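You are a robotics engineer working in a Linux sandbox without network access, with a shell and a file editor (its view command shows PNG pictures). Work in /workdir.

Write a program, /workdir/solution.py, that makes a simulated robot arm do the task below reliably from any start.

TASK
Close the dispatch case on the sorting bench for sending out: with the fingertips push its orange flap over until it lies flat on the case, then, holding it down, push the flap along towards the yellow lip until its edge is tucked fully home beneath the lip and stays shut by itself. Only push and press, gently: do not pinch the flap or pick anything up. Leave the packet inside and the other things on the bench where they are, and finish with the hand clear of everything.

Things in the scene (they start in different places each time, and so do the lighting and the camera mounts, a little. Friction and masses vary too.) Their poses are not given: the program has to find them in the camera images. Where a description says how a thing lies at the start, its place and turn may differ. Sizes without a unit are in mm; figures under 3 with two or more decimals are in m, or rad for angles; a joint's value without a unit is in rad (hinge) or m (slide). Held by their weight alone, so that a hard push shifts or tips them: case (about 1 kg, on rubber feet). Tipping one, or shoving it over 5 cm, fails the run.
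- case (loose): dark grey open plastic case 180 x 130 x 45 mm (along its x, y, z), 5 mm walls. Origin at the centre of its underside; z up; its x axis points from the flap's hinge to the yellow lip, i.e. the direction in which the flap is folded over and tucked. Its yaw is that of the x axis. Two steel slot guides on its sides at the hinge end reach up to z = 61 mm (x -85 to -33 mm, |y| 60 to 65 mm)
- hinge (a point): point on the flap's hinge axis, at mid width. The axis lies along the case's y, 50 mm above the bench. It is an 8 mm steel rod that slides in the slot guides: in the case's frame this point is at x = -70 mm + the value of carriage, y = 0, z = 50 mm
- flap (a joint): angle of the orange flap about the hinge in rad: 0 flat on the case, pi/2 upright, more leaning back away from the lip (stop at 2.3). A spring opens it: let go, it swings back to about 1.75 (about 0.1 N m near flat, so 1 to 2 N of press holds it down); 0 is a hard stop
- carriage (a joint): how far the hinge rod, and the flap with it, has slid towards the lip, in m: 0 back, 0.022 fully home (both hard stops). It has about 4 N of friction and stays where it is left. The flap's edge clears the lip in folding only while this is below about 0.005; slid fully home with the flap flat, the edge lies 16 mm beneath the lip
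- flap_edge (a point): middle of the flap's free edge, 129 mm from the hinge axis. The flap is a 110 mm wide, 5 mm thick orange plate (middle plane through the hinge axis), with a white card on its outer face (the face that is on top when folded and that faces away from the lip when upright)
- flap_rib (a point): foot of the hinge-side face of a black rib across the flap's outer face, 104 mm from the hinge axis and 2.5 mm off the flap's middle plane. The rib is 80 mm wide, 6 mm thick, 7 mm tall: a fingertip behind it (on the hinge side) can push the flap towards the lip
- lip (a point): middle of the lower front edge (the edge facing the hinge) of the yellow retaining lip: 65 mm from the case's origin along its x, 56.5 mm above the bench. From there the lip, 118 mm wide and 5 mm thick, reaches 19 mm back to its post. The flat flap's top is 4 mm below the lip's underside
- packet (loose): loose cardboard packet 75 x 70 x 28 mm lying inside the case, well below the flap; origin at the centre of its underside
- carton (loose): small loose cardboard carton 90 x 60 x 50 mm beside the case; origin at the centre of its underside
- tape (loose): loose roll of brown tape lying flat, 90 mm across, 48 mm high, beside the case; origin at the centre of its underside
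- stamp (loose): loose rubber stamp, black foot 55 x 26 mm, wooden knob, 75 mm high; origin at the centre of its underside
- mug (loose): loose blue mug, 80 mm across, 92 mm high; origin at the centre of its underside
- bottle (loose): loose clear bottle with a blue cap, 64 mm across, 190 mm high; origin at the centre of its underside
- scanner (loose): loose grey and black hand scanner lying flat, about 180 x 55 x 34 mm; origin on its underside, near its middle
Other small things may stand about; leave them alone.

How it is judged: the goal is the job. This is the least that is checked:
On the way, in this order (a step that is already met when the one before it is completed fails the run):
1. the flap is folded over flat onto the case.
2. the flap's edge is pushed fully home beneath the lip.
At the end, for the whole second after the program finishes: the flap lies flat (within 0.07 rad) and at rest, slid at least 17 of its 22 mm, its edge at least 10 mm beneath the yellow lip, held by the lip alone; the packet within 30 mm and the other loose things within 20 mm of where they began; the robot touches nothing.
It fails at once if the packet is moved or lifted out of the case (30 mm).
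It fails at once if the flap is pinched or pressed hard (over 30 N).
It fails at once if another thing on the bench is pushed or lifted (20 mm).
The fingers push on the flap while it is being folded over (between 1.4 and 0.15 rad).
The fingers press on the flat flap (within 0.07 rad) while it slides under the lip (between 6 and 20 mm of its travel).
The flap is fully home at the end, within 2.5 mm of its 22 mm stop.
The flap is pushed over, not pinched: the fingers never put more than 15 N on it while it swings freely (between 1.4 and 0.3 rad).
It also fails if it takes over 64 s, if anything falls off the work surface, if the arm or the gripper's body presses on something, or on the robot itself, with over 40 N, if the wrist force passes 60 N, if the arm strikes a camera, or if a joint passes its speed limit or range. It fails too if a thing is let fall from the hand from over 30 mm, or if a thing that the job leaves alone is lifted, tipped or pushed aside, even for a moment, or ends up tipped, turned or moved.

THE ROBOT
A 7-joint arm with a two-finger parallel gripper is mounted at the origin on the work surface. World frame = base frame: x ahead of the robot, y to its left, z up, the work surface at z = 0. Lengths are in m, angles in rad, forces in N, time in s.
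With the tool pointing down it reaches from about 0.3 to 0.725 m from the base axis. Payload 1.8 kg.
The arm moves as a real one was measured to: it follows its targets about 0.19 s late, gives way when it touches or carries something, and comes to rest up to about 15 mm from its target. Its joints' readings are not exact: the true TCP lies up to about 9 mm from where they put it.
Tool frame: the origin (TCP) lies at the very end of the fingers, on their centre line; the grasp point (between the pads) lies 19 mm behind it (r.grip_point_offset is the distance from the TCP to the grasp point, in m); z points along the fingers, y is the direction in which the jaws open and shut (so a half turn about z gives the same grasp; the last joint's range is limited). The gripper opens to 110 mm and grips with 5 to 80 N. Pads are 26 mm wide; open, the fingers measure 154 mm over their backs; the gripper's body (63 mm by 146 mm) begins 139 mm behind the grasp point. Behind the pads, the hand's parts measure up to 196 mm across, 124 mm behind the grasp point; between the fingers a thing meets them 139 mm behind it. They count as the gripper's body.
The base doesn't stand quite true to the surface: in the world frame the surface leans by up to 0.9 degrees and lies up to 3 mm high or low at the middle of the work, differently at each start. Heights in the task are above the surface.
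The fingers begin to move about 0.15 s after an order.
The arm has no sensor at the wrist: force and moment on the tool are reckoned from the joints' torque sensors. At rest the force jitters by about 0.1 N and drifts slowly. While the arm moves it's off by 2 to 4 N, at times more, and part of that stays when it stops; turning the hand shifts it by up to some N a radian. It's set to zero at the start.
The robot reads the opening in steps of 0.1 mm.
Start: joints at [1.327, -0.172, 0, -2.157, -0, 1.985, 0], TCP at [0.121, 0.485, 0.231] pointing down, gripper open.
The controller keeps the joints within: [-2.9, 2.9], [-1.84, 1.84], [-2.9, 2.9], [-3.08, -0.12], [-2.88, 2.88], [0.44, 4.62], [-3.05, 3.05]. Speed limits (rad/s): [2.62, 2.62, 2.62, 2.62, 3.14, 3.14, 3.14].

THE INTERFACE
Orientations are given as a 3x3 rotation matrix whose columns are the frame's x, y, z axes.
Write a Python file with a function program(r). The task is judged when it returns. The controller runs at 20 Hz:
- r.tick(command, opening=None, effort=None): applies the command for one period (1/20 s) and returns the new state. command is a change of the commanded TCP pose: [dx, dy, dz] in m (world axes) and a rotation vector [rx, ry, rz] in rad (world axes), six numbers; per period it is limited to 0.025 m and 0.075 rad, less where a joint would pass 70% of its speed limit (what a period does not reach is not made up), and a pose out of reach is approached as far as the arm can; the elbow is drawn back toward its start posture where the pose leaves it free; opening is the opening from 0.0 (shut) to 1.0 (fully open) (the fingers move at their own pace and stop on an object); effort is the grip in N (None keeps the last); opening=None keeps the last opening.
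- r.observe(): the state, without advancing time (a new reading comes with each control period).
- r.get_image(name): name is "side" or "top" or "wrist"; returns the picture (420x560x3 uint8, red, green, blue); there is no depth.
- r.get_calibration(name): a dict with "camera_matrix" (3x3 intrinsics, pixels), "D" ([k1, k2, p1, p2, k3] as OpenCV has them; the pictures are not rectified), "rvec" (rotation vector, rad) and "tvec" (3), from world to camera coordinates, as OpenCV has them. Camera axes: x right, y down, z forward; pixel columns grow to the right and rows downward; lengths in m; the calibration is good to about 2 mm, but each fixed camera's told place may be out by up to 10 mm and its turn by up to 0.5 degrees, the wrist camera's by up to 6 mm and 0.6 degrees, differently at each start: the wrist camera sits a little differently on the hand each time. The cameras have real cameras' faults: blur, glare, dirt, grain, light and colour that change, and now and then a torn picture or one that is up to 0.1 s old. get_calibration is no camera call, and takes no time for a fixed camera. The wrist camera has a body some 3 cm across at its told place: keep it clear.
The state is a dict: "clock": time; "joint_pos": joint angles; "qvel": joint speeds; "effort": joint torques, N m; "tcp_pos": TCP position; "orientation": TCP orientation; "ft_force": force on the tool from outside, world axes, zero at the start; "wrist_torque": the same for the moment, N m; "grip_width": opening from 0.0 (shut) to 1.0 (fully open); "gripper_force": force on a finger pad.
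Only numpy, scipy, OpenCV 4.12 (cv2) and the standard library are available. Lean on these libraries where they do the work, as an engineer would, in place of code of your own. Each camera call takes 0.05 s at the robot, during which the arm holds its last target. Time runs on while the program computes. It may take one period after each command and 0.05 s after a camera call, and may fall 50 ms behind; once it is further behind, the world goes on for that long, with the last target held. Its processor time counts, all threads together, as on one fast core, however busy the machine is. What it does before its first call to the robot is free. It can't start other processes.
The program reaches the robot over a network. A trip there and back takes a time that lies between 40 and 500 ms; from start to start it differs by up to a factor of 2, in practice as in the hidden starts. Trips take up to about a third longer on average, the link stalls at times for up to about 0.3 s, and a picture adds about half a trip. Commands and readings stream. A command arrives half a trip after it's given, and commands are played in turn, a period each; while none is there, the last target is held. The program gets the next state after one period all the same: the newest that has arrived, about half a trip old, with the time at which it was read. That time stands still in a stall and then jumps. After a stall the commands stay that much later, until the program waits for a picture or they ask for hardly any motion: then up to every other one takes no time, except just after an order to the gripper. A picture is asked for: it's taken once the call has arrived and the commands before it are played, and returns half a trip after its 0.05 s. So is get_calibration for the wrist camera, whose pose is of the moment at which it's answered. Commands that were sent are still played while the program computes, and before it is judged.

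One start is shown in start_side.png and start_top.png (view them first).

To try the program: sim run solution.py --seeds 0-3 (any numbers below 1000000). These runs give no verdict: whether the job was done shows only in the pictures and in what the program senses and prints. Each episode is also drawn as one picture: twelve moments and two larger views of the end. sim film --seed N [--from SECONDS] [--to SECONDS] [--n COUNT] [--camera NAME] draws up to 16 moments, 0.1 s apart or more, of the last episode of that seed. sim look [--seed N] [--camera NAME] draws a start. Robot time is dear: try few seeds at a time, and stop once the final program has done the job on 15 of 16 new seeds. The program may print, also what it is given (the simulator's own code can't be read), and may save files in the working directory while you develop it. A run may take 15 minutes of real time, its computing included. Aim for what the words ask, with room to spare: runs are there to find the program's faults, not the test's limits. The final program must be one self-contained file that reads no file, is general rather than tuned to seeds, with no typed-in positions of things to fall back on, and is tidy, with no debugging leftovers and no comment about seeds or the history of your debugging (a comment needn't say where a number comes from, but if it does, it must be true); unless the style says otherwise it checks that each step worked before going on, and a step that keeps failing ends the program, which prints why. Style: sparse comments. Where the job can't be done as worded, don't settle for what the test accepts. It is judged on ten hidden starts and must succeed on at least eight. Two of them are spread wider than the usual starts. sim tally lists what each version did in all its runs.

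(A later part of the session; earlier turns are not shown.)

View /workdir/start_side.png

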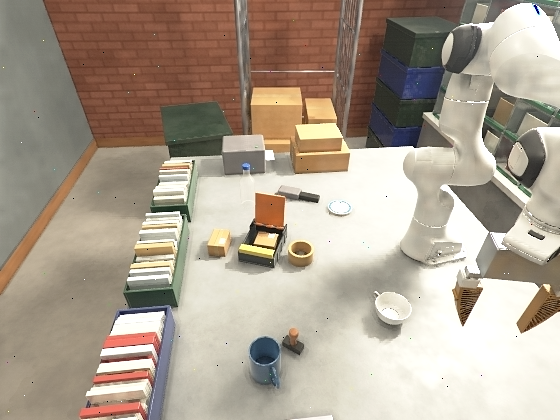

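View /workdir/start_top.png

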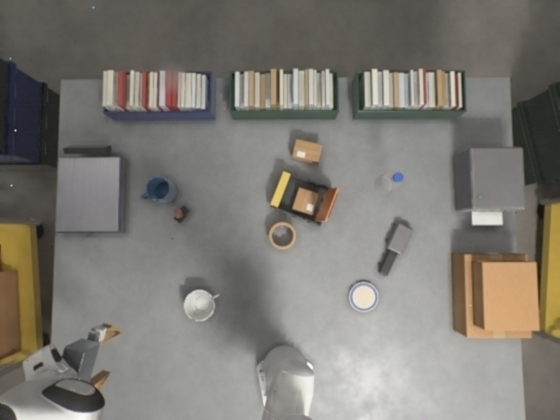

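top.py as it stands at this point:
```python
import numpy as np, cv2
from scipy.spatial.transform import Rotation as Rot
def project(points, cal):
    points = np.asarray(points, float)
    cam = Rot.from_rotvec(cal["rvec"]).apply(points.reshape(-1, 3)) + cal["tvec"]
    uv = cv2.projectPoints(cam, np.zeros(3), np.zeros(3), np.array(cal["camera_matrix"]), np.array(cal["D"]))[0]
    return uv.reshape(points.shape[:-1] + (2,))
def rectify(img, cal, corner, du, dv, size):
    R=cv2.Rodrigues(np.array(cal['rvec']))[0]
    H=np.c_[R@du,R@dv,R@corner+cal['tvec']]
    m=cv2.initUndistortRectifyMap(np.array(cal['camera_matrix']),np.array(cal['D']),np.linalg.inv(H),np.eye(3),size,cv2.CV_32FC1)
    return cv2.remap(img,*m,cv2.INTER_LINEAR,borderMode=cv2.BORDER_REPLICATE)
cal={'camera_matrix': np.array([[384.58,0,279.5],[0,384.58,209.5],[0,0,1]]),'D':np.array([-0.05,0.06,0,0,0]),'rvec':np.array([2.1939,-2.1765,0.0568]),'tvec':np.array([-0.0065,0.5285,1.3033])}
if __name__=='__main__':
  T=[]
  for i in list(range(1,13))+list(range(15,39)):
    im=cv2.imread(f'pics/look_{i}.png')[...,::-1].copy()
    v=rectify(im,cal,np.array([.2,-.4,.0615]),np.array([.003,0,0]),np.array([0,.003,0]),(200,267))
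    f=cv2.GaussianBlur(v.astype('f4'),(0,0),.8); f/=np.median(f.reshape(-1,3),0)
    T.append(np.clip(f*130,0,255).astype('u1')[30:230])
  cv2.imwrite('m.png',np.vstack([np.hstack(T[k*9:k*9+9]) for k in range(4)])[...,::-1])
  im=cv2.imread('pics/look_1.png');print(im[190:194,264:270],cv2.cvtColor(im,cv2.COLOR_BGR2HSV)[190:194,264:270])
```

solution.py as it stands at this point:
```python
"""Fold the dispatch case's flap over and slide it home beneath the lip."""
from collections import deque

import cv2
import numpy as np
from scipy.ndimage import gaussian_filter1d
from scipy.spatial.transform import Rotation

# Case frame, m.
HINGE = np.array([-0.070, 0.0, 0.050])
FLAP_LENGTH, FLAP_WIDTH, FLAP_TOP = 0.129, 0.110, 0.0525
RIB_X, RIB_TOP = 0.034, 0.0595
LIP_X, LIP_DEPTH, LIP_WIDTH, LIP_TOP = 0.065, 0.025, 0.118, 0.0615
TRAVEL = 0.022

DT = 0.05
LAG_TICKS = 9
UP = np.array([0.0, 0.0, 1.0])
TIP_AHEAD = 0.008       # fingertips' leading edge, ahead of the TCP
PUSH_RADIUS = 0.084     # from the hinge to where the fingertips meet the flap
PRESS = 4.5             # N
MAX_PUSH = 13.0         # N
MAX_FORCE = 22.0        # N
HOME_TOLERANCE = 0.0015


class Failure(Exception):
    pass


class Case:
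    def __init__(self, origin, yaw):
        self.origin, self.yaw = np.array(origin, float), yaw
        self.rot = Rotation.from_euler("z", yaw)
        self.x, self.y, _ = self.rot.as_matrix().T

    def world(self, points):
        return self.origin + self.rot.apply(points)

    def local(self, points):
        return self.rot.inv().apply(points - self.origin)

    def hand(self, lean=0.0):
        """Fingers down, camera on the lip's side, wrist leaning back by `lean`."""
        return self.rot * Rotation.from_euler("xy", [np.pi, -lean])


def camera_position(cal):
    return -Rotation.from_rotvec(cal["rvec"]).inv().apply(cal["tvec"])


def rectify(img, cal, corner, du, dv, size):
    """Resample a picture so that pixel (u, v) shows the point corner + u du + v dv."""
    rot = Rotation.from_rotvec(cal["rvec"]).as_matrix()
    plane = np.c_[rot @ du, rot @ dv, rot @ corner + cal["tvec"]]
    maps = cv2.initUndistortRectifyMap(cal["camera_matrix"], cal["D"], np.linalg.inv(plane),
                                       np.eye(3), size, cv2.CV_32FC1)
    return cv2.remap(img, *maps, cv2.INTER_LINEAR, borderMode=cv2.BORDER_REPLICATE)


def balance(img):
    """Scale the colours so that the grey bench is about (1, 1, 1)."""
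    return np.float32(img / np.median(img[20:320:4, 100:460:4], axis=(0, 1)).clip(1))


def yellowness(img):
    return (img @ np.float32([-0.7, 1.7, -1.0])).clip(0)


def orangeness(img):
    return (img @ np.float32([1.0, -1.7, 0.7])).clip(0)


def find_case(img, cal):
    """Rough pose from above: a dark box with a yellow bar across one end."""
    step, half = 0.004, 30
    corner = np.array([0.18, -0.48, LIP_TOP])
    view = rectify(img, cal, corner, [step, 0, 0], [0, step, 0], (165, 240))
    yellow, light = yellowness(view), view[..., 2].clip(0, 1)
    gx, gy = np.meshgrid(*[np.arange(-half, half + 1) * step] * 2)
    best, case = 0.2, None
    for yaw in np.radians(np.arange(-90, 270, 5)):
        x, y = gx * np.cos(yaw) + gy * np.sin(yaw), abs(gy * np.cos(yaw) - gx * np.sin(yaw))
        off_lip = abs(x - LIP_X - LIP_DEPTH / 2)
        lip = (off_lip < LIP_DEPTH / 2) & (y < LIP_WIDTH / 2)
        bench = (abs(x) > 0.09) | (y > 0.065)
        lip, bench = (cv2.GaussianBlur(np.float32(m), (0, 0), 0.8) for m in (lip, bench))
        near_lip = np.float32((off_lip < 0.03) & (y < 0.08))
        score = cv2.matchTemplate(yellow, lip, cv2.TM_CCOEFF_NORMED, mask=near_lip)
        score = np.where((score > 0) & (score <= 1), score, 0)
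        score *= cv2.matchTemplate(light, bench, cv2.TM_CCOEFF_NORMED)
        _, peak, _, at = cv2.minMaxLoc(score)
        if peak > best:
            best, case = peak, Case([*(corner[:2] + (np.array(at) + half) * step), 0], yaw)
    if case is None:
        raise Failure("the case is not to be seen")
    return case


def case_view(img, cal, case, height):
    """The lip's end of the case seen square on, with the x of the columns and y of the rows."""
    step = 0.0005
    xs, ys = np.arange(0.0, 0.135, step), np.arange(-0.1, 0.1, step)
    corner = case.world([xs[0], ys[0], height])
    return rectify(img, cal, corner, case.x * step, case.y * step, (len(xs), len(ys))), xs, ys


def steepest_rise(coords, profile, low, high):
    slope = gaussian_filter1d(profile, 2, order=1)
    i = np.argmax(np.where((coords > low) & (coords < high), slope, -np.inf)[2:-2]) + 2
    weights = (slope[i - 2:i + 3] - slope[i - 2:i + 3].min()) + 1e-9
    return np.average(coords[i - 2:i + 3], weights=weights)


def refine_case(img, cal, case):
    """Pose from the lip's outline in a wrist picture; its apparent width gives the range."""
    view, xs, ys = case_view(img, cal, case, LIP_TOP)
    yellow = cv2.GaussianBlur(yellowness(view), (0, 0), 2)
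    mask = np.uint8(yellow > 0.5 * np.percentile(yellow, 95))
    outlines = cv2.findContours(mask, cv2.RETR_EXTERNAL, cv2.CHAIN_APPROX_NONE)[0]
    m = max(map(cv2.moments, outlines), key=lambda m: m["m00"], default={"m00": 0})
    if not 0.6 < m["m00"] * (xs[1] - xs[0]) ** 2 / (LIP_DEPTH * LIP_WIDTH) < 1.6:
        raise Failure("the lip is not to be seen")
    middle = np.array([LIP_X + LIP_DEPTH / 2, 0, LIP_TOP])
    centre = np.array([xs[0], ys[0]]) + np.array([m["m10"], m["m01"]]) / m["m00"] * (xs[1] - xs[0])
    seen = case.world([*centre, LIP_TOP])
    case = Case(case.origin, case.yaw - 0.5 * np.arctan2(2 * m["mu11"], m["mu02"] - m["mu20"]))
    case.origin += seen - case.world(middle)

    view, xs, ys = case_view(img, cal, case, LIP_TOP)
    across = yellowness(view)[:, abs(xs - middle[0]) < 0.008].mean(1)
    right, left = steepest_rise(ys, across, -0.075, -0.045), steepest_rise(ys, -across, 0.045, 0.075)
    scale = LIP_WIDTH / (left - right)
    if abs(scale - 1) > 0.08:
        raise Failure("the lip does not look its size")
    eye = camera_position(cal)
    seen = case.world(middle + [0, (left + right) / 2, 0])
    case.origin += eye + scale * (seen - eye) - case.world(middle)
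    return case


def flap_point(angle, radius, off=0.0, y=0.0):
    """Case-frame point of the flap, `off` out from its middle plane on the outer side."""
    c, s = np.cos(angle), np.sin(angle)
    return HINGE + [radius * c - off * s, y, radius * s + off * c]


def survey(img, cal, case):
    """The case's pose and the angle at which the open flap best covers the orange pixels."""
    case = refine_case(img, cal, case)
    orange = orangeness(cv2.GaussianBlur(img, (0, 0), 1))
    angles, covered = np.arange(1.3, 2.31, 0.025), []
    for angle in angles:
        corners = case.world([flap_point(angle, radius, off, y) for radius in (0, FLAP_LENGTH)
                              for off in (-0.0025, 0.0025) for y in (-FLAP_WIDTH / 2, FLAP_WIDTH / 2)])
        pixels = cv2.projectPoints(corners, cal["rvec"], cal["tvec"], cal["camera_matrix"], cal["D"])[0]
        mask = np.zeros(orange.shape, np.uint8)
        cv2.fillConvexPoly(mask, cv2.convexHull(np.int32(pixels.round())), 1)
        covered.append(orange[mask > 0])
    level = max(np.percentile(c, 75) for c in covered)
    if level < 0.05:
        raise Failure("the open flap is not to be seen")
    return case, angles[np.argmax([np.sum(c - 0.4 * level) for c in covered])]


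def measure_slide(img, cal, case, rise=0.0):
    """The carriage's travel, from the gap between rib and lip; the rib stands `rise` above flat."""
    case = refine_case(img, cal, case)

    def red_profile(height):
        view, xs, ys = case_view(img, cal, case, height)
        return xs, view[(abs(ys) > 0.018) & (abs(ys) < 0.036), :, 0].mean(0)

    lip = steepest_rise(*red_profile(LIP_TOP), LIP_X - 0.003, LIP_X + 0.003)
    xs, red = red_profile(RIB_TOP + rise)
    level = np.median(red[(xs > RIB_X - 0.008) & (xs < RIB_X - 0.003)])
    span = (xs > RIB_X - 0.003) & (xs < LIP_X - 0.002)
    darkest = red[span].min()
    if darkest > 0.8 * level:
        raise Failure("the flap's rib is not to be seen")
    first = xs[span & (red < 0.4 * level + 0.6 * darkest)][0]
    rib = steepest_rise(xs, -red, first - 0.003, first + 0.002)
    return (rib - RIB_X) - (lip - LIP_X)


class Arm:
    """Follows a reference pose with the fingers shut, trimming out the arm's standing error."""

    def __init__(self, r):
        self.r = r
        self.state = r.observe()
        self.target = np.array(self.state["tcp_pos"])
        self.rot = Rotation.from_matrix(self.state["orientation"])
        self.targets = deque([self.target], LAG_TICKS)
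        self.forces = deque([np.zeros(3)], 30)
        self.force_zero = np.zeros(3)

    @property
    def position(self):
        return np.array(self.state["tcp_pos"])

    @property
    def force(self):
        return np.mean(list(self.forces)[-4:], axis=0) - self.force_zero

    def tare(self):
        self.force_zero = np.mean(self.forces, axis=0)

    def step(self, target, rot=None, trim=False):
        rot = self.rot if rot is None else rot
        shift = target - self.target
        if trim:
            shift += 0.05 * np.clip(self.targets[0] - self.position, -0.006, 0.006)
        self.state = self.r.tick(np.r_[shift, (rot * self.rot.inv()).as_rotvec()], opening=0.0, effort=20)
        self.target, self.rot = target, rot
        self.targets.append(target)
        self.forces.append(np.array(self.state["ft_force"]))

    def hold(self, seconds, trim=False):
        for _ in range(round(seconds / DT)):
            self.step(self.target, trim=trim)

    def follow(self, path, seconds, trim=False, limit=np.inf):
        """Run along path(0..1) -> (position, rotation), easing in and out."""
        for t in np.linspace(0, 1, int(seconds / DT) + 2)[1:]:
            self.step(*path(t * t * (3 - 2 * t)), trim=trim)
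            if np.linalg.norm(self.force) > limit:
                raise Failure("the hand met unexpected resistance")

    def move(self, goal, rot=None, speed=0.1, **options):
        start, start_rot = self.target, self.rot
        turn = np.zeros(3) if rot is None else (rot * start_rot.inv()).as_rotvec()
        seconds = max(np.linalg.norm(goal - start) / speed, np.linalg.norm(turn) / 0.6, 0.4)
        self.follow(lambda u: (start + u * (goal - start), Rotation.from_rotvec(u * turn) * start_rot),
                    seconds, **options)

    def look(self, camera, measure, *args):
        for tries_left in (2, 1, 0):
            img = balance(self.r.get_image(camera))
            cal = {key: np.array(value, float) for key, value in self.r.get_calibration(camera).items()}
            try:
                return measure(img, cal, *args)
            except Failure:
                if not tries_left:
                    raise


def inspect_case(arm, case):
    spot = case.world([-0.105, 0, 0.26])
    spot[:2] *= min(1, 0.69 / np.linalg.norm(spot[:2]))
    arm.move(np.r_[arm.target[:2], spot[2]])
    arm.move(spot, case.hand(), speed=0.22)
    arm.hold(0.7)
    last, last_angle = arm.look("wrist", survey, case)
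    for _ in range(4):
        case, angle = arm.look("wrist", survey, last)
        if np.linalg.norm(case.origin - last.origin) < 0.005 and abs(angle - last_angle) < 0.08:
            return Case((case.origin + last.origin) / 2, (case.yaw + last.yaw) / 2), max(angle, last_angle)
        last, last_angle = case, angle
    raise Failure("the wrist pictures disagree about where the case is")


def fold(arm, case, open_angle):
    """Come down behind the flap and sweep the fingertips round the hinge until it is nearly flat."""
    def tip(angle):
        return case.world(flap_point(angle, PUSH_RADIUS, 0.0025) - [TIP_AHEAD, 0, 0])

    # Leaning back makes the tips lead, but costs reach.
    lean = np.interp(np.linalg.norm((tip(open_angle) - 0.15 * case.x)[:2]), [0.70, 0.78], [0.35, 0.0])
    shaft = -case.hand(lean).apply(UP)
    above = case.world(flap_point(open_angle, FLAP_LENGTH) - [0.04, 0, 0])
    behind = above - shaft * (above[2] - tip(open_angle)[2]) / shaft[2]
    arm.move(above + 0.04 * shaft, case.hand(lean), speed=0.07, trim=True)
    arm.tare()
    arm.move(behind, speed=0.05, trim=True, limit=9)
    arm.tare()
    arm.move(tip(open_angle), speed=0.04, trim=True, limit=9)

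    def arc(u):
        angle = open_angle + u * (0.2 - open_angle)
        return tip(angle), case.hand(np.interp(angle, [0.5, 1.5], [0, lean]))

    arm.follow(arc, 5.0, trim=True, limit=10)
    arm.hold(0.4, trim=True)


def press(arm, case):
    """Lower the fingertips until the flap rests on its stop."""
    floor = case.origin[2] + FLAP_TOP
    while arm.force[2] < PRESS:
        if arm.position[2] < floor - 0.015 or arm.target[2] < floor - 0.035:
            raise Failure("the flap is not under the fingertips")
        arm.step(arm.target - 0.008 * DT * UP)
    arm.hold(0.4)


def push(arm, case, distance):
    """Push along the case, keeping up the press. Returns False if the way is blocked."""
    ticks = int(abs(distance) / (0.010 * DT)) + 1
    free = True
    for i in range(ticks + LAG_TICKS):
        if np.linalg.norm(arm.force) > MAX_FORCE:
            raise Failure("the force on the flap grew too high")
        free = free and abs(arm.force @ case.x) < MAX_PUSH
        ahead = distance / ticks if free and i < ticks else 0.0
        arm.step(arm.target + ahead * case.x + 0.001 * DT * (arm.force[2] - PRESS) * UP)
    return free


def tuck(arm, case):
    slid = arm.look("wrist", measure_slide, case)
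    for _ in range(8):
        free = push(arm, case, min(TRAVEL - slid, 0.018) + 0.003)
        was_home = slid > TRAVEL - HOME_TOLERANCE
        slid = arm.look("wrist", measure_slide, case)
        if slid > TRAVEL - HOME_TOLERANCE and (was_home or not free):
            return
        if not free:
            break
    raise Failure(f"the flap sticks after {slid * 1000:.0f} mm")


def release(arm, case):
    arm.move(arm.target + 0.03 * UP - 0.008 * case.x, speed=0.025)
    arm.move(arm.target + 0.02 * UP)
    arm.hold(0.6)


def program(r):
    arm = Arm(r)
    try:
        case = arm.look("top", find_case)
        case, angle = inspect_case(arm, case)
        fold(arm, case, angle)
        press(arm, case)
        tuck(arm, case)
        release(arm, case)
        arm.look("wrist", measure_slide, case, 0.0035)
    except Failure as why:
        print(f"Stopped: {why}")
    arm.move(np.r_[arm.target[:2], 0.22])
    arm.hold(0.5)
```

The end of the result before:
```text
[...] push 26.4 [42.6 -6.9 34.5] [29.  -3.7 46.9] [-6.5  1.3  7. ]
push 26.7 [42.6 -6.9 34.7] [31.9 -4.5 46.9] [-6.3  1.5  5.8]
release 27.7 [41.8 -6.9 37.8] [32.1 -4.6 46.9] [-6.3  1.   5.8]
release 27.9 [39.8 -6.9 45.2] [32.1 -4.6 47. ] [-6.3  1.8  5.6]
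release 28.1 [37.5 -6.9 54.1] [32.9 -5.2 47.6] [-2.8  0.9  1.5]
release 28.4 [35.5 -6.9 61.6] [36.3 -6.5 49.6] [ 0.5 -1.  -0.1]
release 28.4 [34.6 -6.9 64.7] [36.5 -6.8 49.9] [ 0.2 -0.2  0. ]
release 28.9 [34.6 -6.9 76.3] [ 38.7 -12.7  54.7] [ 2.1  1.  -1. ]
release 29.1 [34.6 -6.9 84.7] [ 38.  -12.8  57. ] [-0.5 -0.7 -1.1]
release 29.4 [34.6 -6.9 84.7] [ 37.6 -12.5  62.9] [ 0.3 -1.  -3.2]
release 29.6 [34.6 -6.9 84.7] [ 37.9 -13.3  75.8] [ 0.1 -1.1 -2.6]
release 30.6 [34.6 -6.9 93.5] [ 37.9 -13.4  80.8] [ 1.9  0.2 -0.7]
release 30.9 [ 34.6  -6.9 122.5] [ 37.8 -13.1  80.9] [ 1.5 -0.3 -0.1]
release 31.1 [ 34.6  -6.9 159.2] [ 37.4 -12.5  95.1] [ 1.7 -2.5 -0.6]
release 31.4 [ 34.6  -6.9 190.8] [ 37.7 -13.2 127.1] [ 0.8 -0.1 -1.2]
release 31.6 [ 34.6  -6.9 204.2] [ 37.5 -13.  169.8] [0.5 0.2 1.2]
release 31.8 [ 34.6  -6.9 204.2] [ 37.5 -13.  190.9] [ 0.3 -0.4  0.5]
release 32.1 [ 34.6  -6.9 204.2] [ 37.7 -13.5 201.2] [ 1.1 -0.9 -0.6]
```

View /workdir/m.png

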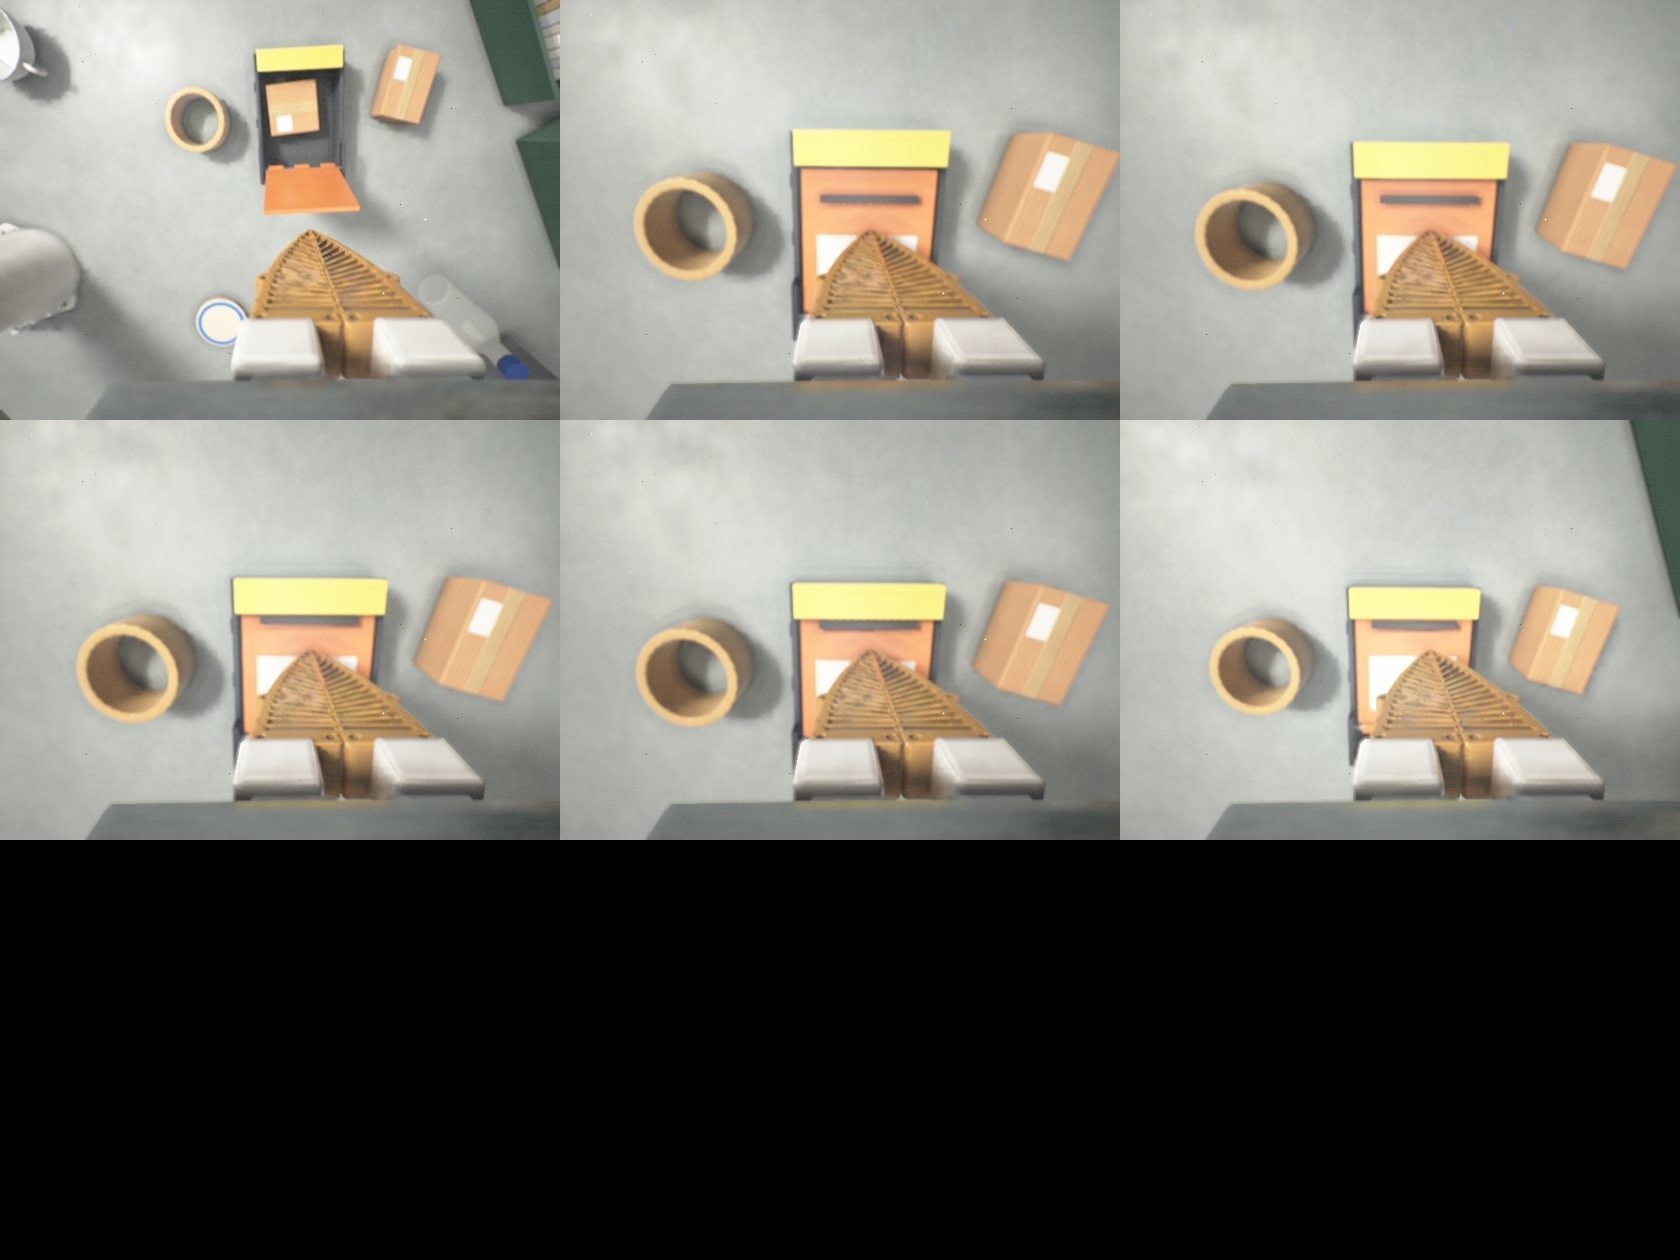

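```bash
cd /workdir; python3 - <<'E'
s=open('solution.py').read()
a=s.index("def measure_slide"); b=s.index("class Arm")
s=s[:a]+'''def measure_slide(img, cal, case, rise=0.0):
    """The carriage's travel, from the gap between rib and lip; the rib stands `rise` above flat."""
    case = refine_case(img, cal, case)

    def colours(height):
        view, xs, ys = case_view(img, cal, case, height)
        return xs, view[(abs(ys) > 0.018) & (abs(ys) < 0.036)].mean(0)

    xs, rgb = colours(LIP_TOP)
    lip = steepest_rise(xs, rgb[:, 1], LIP_X - 0.003, LIP_X + 0.003)
    xs, rgb = colours(RIB_TOP + rise)
    red = rgb[:, 0]
    span = (xs > RIB_X - 0.003) & (xs < LIP_X - 0.002)
    level, darkest = np.median(red[span]), red[span].min()
    if darkest > 0.8 * level or orangeness(rgb[span]).max() < 0.05:
        raise Failure("the flap is not seen lying on the case")
    first = xs[span & (red < 0.4 * level + 0.6 * darkest)][0]
    rib = steepest_rise(xs, -red, first - 0.003, first + 0.002)
    return (rib - RIB_X) - (lip - LIP_X)


'''+s[b:]
a=s.index("def press")
s=s[:a]+'''def press(arm, case):
    """Lower the fingertips until they stall and feel the flap's stop. Returns their height."""
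    heights = deque(maxlen=10)
    while arm.target[2] > case.origin[2] + FLAP_TOP - 0.04:
        arm.check(MAX_FORCE)
        arm.step(arm.target - 0.008 * DT * UP)
        heights.append(arm.position[2])
        if len(heights) == heights.maxlen and np.ptp(heights) < 0.001 and arm.force[2] > PRESS - 1:
            if case.local(arm.position)[2] < FLAP_TOP + 0.012:
                arm.hold(0.4)
                return arm.position[2]
    raise Failure("the flap is not under the fingertips")


def push(arm, case, distance, flat_height):
    """Push towards the lip, keeping the flap pressed flat. Returns False if the way is blocked."""
    ticks = int(distance / (0.010 * DT)) + 1
    free = True
    for i in range(ticks + LAG_TICKS):
        arm.check(MAX_FORCE)
        free = free and -arm.force @ case.x < MAX_PUSH
        ahead = distance / ticks if free and i < ticks else 0.0
        lifted = max(arm.position[2] - flat_height - 0.0015, 0)
        climb = 0.001 * (arm.force[2] - PRESS) - 3 * lifted
        arm.step(arm.target + ahead * case.x + climb * DT * UP)
    return free


def tuck(arm, case):
    """Push in measured steps until the flap is home and one more nudge leaves it there."""
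    flat_height = press(arm, case)
    slid = arm.look("wrist", measure_slide, case)
    for _ in range(10):
        was_home = slid > HOME
        free = push(arm, case, np.clip(TRAVEL - slid, 0, 0.02) + 0.003, flat_height)
        slid = arm.look("wrist", measure_slide, case)
        if slid > HOME and (was_home or not free):
            return
        if not free:
            break
    raise Failure(f"the flap sticks after {slid * 1000:.0f} mm")


def release(arm, case):
    arm.move(arm.target + 0.025 * UP - 0.009 * case.x, speed=0.025)
    arm.move(arm.target + 0.025 * UP)
    arm.hold(0.7)


def close_case(arm):
    case, angle = inspect_case(arm, arm.look("top", find_case))
    fold(arm, case, angle)
    for tries_left in (1, 0):
        tuck(arm, case)
        release(arm, case)
        slid = np.median([arm.look("wrist", measure_slide, case, SPRING_RISE) for _ in range(3)])
        if slid > HOME:
            return slid
        if tries_left:
            arm.move(fingertip_at(case, 0) + slid * case.x + 0.017 * UP, speed=0.015, trim=True)
            arm.tare()
    raise Failure(f"the flap rests at only {slid * 1000:.1f} mm of its travel")


def program(r):
    arm = Arm(r)
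    try:
        print(f"Case closed: the flap has slid {close_case(arm) * 1000:.1f} mm")
    except Failure as why:
        print(f"Stopped: {why}")
    arm.move(np.r_[arm.target[:2], max(arm.target[2], 0.22)])
    arm.hold(0.5)
'''
s=s.replace('''    def tip(angle):
        return case.world(flap_point(angle, PUSH_RADIUS, 0.0025) - [TIP_AHEAD, 0, 0])

''','''    touch = fingertip_at(case, open_angle)
''').replace("tip(open_angle)","touch").replace("return tip(angle)","return fingertip_at(case, angle)")
s=s.replace("def fold(",'''def fingertip_at(case, angle):
    return case.world(flap_point(angle, PUSH_RADIUS, 0.0025) - [TIP_AHEAD, 0, 0])


def fold(''')
s=s.replace('''            if np.linalg.norm(self.force) > limit:
                raise Failure("the hand met unexpected resistance")
''','''            if limit:
                self.check(limit)
''').replace("limit=np.inf","limit=None")
s=s.replace("    def step(self",'''    def check(self, force_limit):
        if np.linalg.norm(self.force) > force_limit:
            raise Failure("the hand met unexpected resistance")
        if self.state["clock"] > DEADLINE:
            raise Failure("time ran out")

    def step(self''')
s=s.replace("HOME_TOLERANCE = 0.0015\n","DEADLINE = 55.0         # s\n").replace("TRAVEL = 0.022\n","TRAVEL, HOME = 0.022, 0.0208\nSPRING_RISE = 0.0035    # of the rib, once the flap is held by the lip alone\n")
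s=s.replace("PRESS = 4.5 ","PRESS = 5.0 ").replace("limit=9","limit=10")
open('solution.py','w').write(s)
E
cat solution.py wrap.py > dev.py; for s in 25 31 8 11; do sim run dev.py --seeds $s; done
```

```text
seed 25: ran (38.83 s, 0.41 s of it while the program computed)
  peaks (forces smoothed over 0.04 s; joint_speed as a share of its limit): {'wrist_N': 7.74, 'joint_speed': 0.31}
  printed:
    0.7 find_case [ 608. -212.    0.] 80.0 
    6.8 survey [ 616.1 -222.     7. ] 82.6 ang 1.57 
    7.5 survey [ 616.6 -221.3    7. ] 82.3 ang 1.57 
    16.0 fold None p [ 6.6  4.1 71.5] F [ 1.3 -0.6  0.5]
    19.6 press 57.3 p [ 6.9  3.7 50.4] F [0.3 1.3 5.9]
    20.3 measure_slide 2.6 case at [ 2.6 -3.1 -2.6]
    23.1 push True p [15.5 -0.2 50.2] F [-2.6  1.6  6.2]
    23.8 measure_slide 2.4 case at [ 2.9 -3.9 -3.2]
    26.5 push True p [35.6 -3.4 49.9] F [-3.5  1.9  5.9]
    27.2 measure_slide 11.1 case at [ 3.5 -4.5 -2.4]
    29.1 push True p [47.8 -3.5 49.9] F [-4.   1.1  5. ]
    29.8 measure_slide 22.5 case at [ 3.6 -4.4 -2.3]
    30.6 push True p [47.9 -3.5 49.9] F [-5.3  0.9  5.3]
    31.2 measure_slide 22.5 case at [ 3.7 -4.3 -2.4]
    33.5 release None p [50.7 -4.  89.3] F [-1.3 -0.3  0.2]
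    34.2 measure_slide 22.4 case at [ 3.1 -3.9 -1.3]
    34.9 measure_slide 22.4 case at [ 3.  -4.  -1.6]
    35.6 measure_slide 22.3 case at [ 2.9 -4.  -2. ]
    Case closed: the flap has slid 22.4 mm
    d/r149268_68930.pk
seed 25 drawn, picture: /workdir/pics/film_4_25.png
1 run
seed 31: ran (36.1 s, 0.42 s of it while the program computed)
  peaks (forces smoothed over 0.04 s; joint_speed as a share of its limit): {'wrist_N': 8.26, 'joint_speed': 0.31}
  printed:
    0.6 find_case [ 600. -196.    0.] 90.0 
    6.4 survey [ 595.8 -204.     9.9] 88.9 ang 1.75 
    6.8 survey [ 596.2 -202.7    9.9] 88.6 ang 1.77 
    15.7 fold None p [ 9.   4.7 70.9] F [0.9 0.2 0.6]
    19.5 press 58.0 p [ 7.3  4.4 48.1] F [2.  3.3 6.8]
    20.0 measure_slide 1.3 case at [ 4.1  1.  -1.5]
    22.8 push True p [15.   0.7 48. ] F [-3.8  1.8  4.4]
    23.2 measure_slide 1.5 case at [ 4.4  0.6 -2. ]
    26.0 push True p [37.  -1.6 48.1] F [-4.   0.8  3.6]
    26.4 measure_slide 15.7 case at [ 5.2  0.7 -1.8]
    27.8 push True p [44.2 -1.7 48. ] F [-6.4  2.7  5.2]
    28.2 measure_slide 22.9 case at [ 5.9 -0.8 -1.8]
    29.0 push True p [44.3 -1.7 48. ] F [-7.5  2.6  5.8]
    29.5 measure_slide 22.9 case at [ 5.9 -0.7 -2. ]
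    31.7 release None p [47.5 -2.3 85.9] F [ 1.1 -0.1 -0.2]
    32.2 measure_slide 22.6 case at [ 5.  -0.8 -1. ]
    32.6 measure_slide 22.6 case at [ 5.1 -0.8 -0.7]
    33.0 measure_slide 22.6 case at [ 5.  -0.8 -1.1]
    Case closed: the flap has slid 22.6 mm
    d/r189627_73884.pk
seed 31 drawn, picture: /workdir/pics/film_5_31.png
1 run
seed 8: ran (36.56 s, 0.42 s of it while the program computed)
  peaks (forces smoothed over 0.04 s; joint_speed as a share of its limit): {'wrist_N': 7.06, 'joint_speed': 0.31}
  printed:
    0.7 find_case [592. 208.   0.] 105.0 
    5.5 survey [598.4 207.9   8.2] 106.5 ang 1.62 
    6.0 survey [598.6 206.2   8.1] 106.5 ang 1.62 
    14.4 fold None p [ 5.6  3.2 65.5] F [ 0.9 -0.7  2.4]
    18.0 press 56.0 p [ 3.7  1.4 47.8] F [2.  1.5 5.7]
    18.6 measure_slide 1.7 case at [ 3.4  0.9 -2.3]
    21.5 push True p [17.2 -0.8 48. ] F [-2.6  0.3  4.6]
    22.1 measure_slide 1.7 case at [ 3.9  0.7 -2.1]
    24.9 push True p [36.7 -0.5 47.9] F [-4.3 -1.2  5.6]
    25.5 measure_slide 11.3 case at [ 4.4  1.  -2.4]
    27.3 push True p [48.4 -0.7 48. ] F [-3.4 -0.8  4.8]
    27.9 measure_slide 22.8 case at [ 4.6  1.2 -2.3]
    28.8 push True p [48.5 -0.7 48. ] F [-4.6 -0.5  5.5]
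    29.4 measure_slide 22.9 case at [ 4.7  1.  -2.5]
    31.6 release None p [52.6 -9.5 86.5] F [-0.3 -0.4  0.8]
    32.2 measure_slide 22.6 case at [ 3.8  0.7 -1.7]
    32.8 measure_slide 22.6 case at [ 3.8  0.6 -1.7]
    33.4 measure_slide 22.6 case at [ 3.8  0.7 -1.8]
    Case closed: the flap has slid 22.6 mm
    d/r577760_4340.pk
seed 8 drawn, picture: /workdir/pics/film_6_8.png
1 run
seed 11: ran (39.55 s, 0.41 s of it while the program computed)
  peaks (forces smoothed over 0.04 s; joint_speed as a share of its limit): {'wrist_N': 9.28, 'joint_speed': 0.24}
  printed:
    0.7 find_case [500.  96.   0.] 65.0 
    5.4 survey [513.2  83.5   4.7] 63.4 ang 1.62 
    6.0 survey [513.4  84.9   4.6] 63.2 ang 1.62 
    14.4 fold None p [ 1.6  3.3 69. ] F [1.9 0.4 3. ]
    18.8 press 52.4 p [ 5.5  2.1 47.8] F [0.1 0.1 6.2]
    19.4 measure_slide 2.2 case at [ 4.6  2.8 -4.5]
    22.2 push True p [19.7  2.1 48.1] F [-2.4  1.7  7.5]
    22.8 measure_slide 16.4 case at [ 5.3  3.  -4.4]
    24.1 push True p [30.4  0.2 48.3] F [-1.8  1.3  5.2]
    24.8 measure_slide 16.4 case at [ 5.4  3.  -4.2]
    26.2 push True p [40.  -0.9 48.3] F [-2.8  0.8  7.3]
    26.8 measure_slide 16.5 case at [ 5.4  3.  -4.4]
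    28.2 push True p [47.3 -1.5 48.3] F [-3.6  0.7  5.4]
    28.9 measure_slide 18.5 case at [ 5.8  2.9 -4.1]
    29.9 push True p [52.5 -1.5 48.4] F [-3.7  1.3  5.6]
    30.6 measure_slide 23.1 case at [ 5.8  3.  -4.3]
    31.4 push True p [52.6 -1.5 48.4] F [-4.8  2.1  5.3]
    32.1 measure_slide 23.1 case at [ 5.9  3.1 -4.3]
    34.4 release None p [59.4 -7.5 90.6] F [2.3 0.9 0.9]
    35.0 measure_slide 22.8 case at [ 5.3  3.  -2.5]
    35.7 measure_slide 22.8 case at [ 5.2  2.9 -2.9]
    36.3 measure_slide 22.9 case at [ 5.3  2.9 -2.6]
    Case closed: the flap has slid 22.8 mm
    d/r669638_57886.pk
seed 11 drawn, picture: /workdir/pics/film_7_11.png
1 run
```

```bash
cd /workdir; sim film --seed 31 --from 7 --to 20 --n 12 --camera side; sim film --seed 11 --from 8.5 --to 19 --n 12 --camera wrist
cat > ends.py <<'E'
import sys,pickle,glob,os
from solution import *
n=int(sys.argv[1]);T=[]
for fn in sorted(glob.glob('d/r*.pk'),key=os.path.getmtime)[-n:]:
    log,shots,c=pickle.load(open(fn,'rb'))
    S=[s for s in shots if s[0]=='measure_slide'] or shots[-1:]
    T.append(np.vstack([cv2.resize(shots[1][1][10:250,200:420],(330,360))]+[cv2.resize(s[1][100:260,200:420],None,fx=1.5,fy=1.5) for s in (S[0],S[-1])]))
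T+=[T[0]*0]*(-len(T)%4)
cv2.imwrite('m.png',np.vstack([np.hstack(T[k:k+4]) for k in range(0,len(T),4)])[...,::-1])
E
python3 ends.py 4; ls -t pics | head -3
```

View /workdir/m.png

View /workdir/pics/film_5_31.png

```text
picture: /workdir/pics/part_0_31.png
picture: /workdir/pics/part_1_11.png
part_1_11.png
part_0_31.png
film_7_11.png
```

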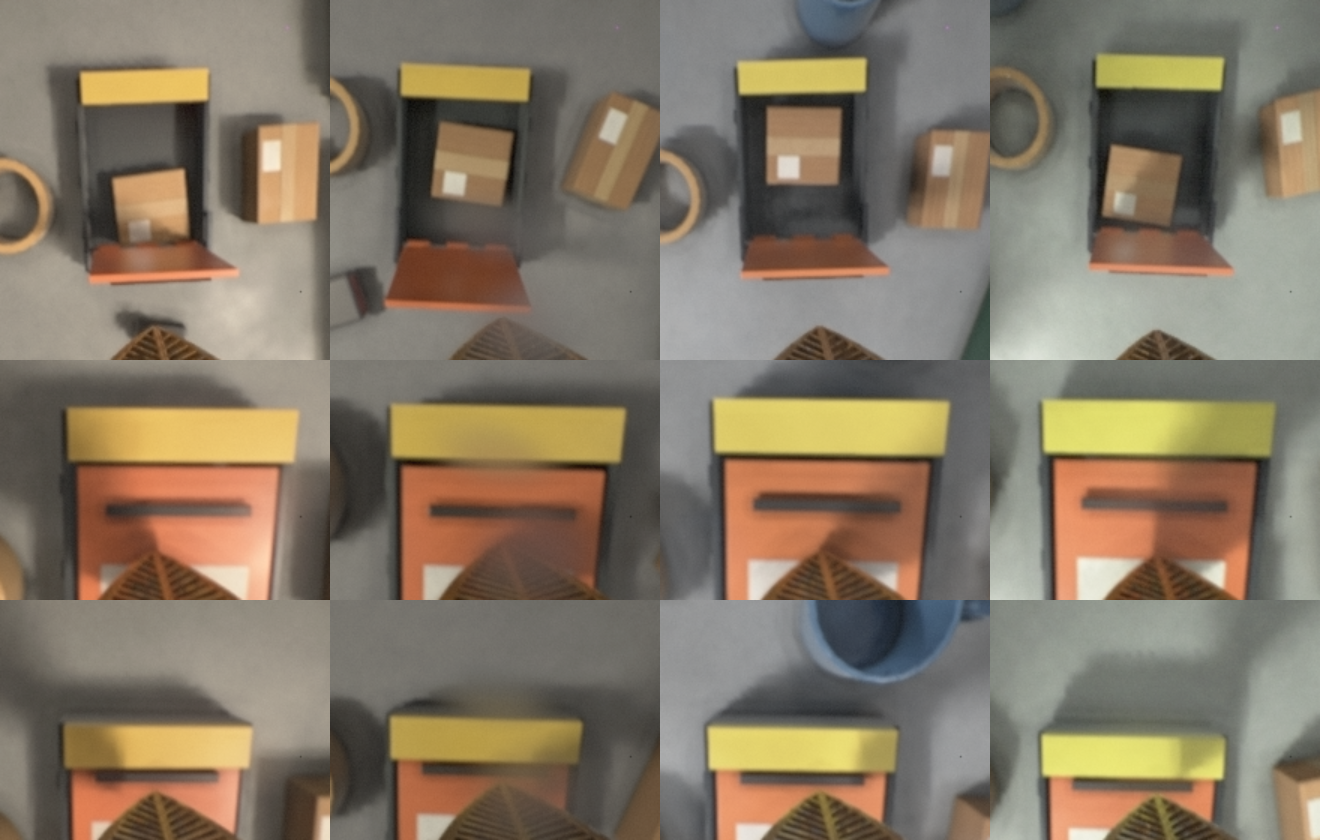

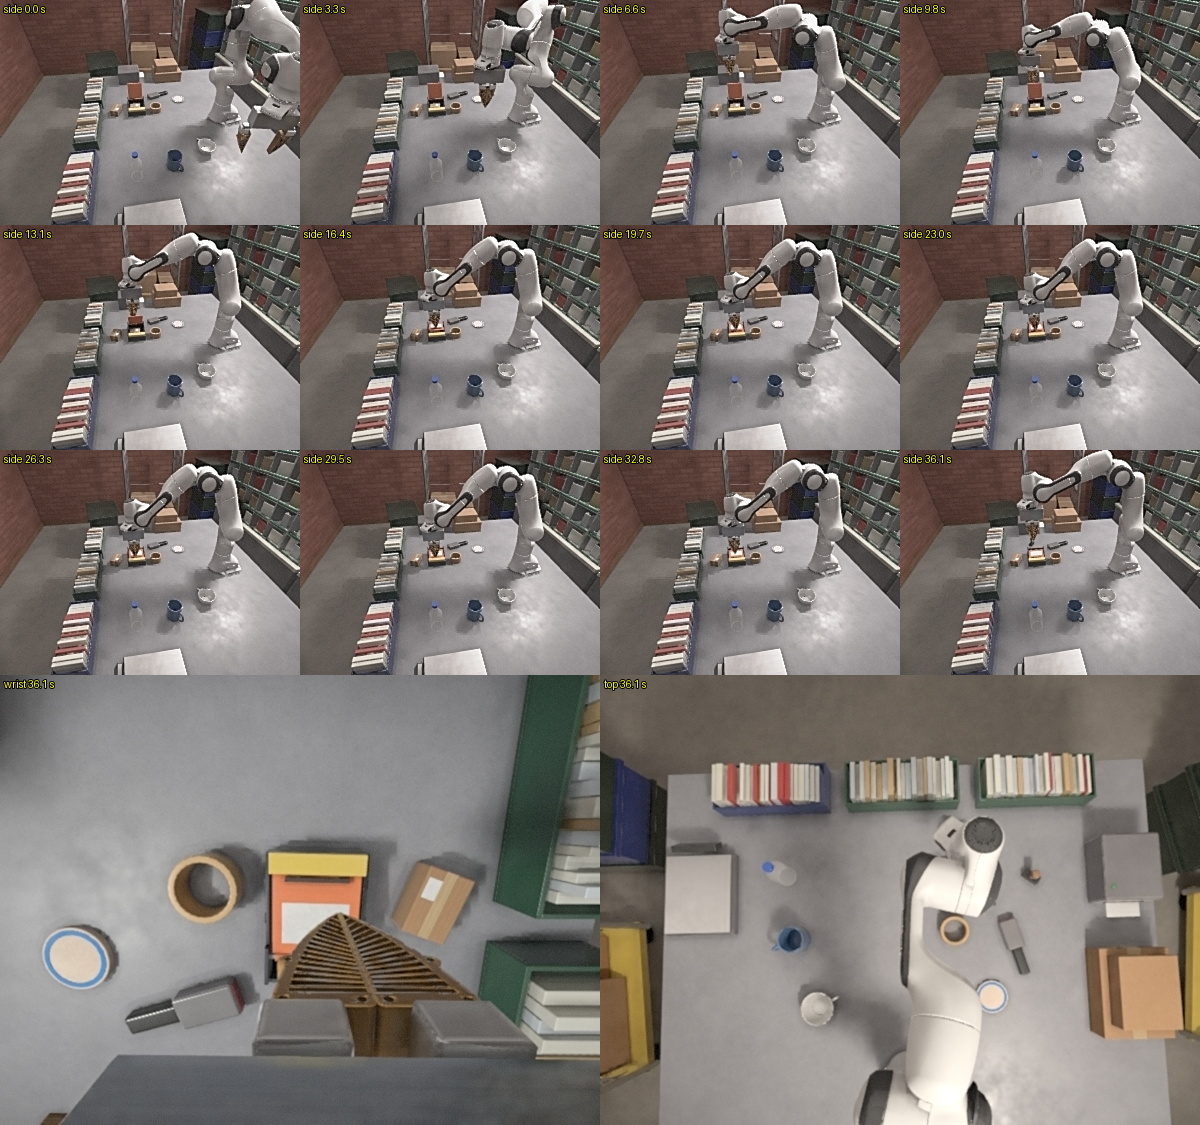

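```bash
cd /workdir; cat > bott.py <<'E'
import subprocess,pickle
from solution import *
from top import cal
out=[]
for s in range(100,220):
    fn=subprocess.run(f'sim look --seed {s} --camera top',shell=True,capture_output=True,text=True).stdout.split()[-1]
    im=cv2.imread(fn)[...,::-1].copy();b=balance(im)
    try:c=find_case(b,cal)
    except Failure: print(s,'FAIL',fn);continue
    v=rectify(b,cal,c.world([-.33,-.15,.06]),c.x*.004,c.y*.004,(150,75))
    v=np.uint8(np.clip(v*130,0,255));cv2.circle(v,(102,37),1,(255,0,0),-1);cv2.putText(v,str(s),(0,10),0,.35,(255,255,255))
    out.append((s,fn,c.origin,c.yaw,v))
pickle.dump(out,open('d/looks.p','wb'))
A=np.array([[*o[2][:2],np.degrees(o[3])] for o in out]);print(A.min(0),A.max(0))
out.sort(key=lambda o:o[2][1]);T=[o[4] for o in out];T+=[T[0]*0]*(-len(T)%10)
cv2.imwrite('m.png',cv2.resize(np.vstack([np.hstack(T[k:k+10]) for k in range(0,len(T),10)])[...,::-1],None,fx=1.25,fy=1.25))
E
time python3 bott.py
```

View /workdir/m.png

View /workdir/pics/part_1_11.png

```text
[ 0.388 -0.36  65.   ] [6.40e-01 2.08e-01 2.25e+02]

real	4m30.827s
user	0m47.277s
sys	0m0.817s
```

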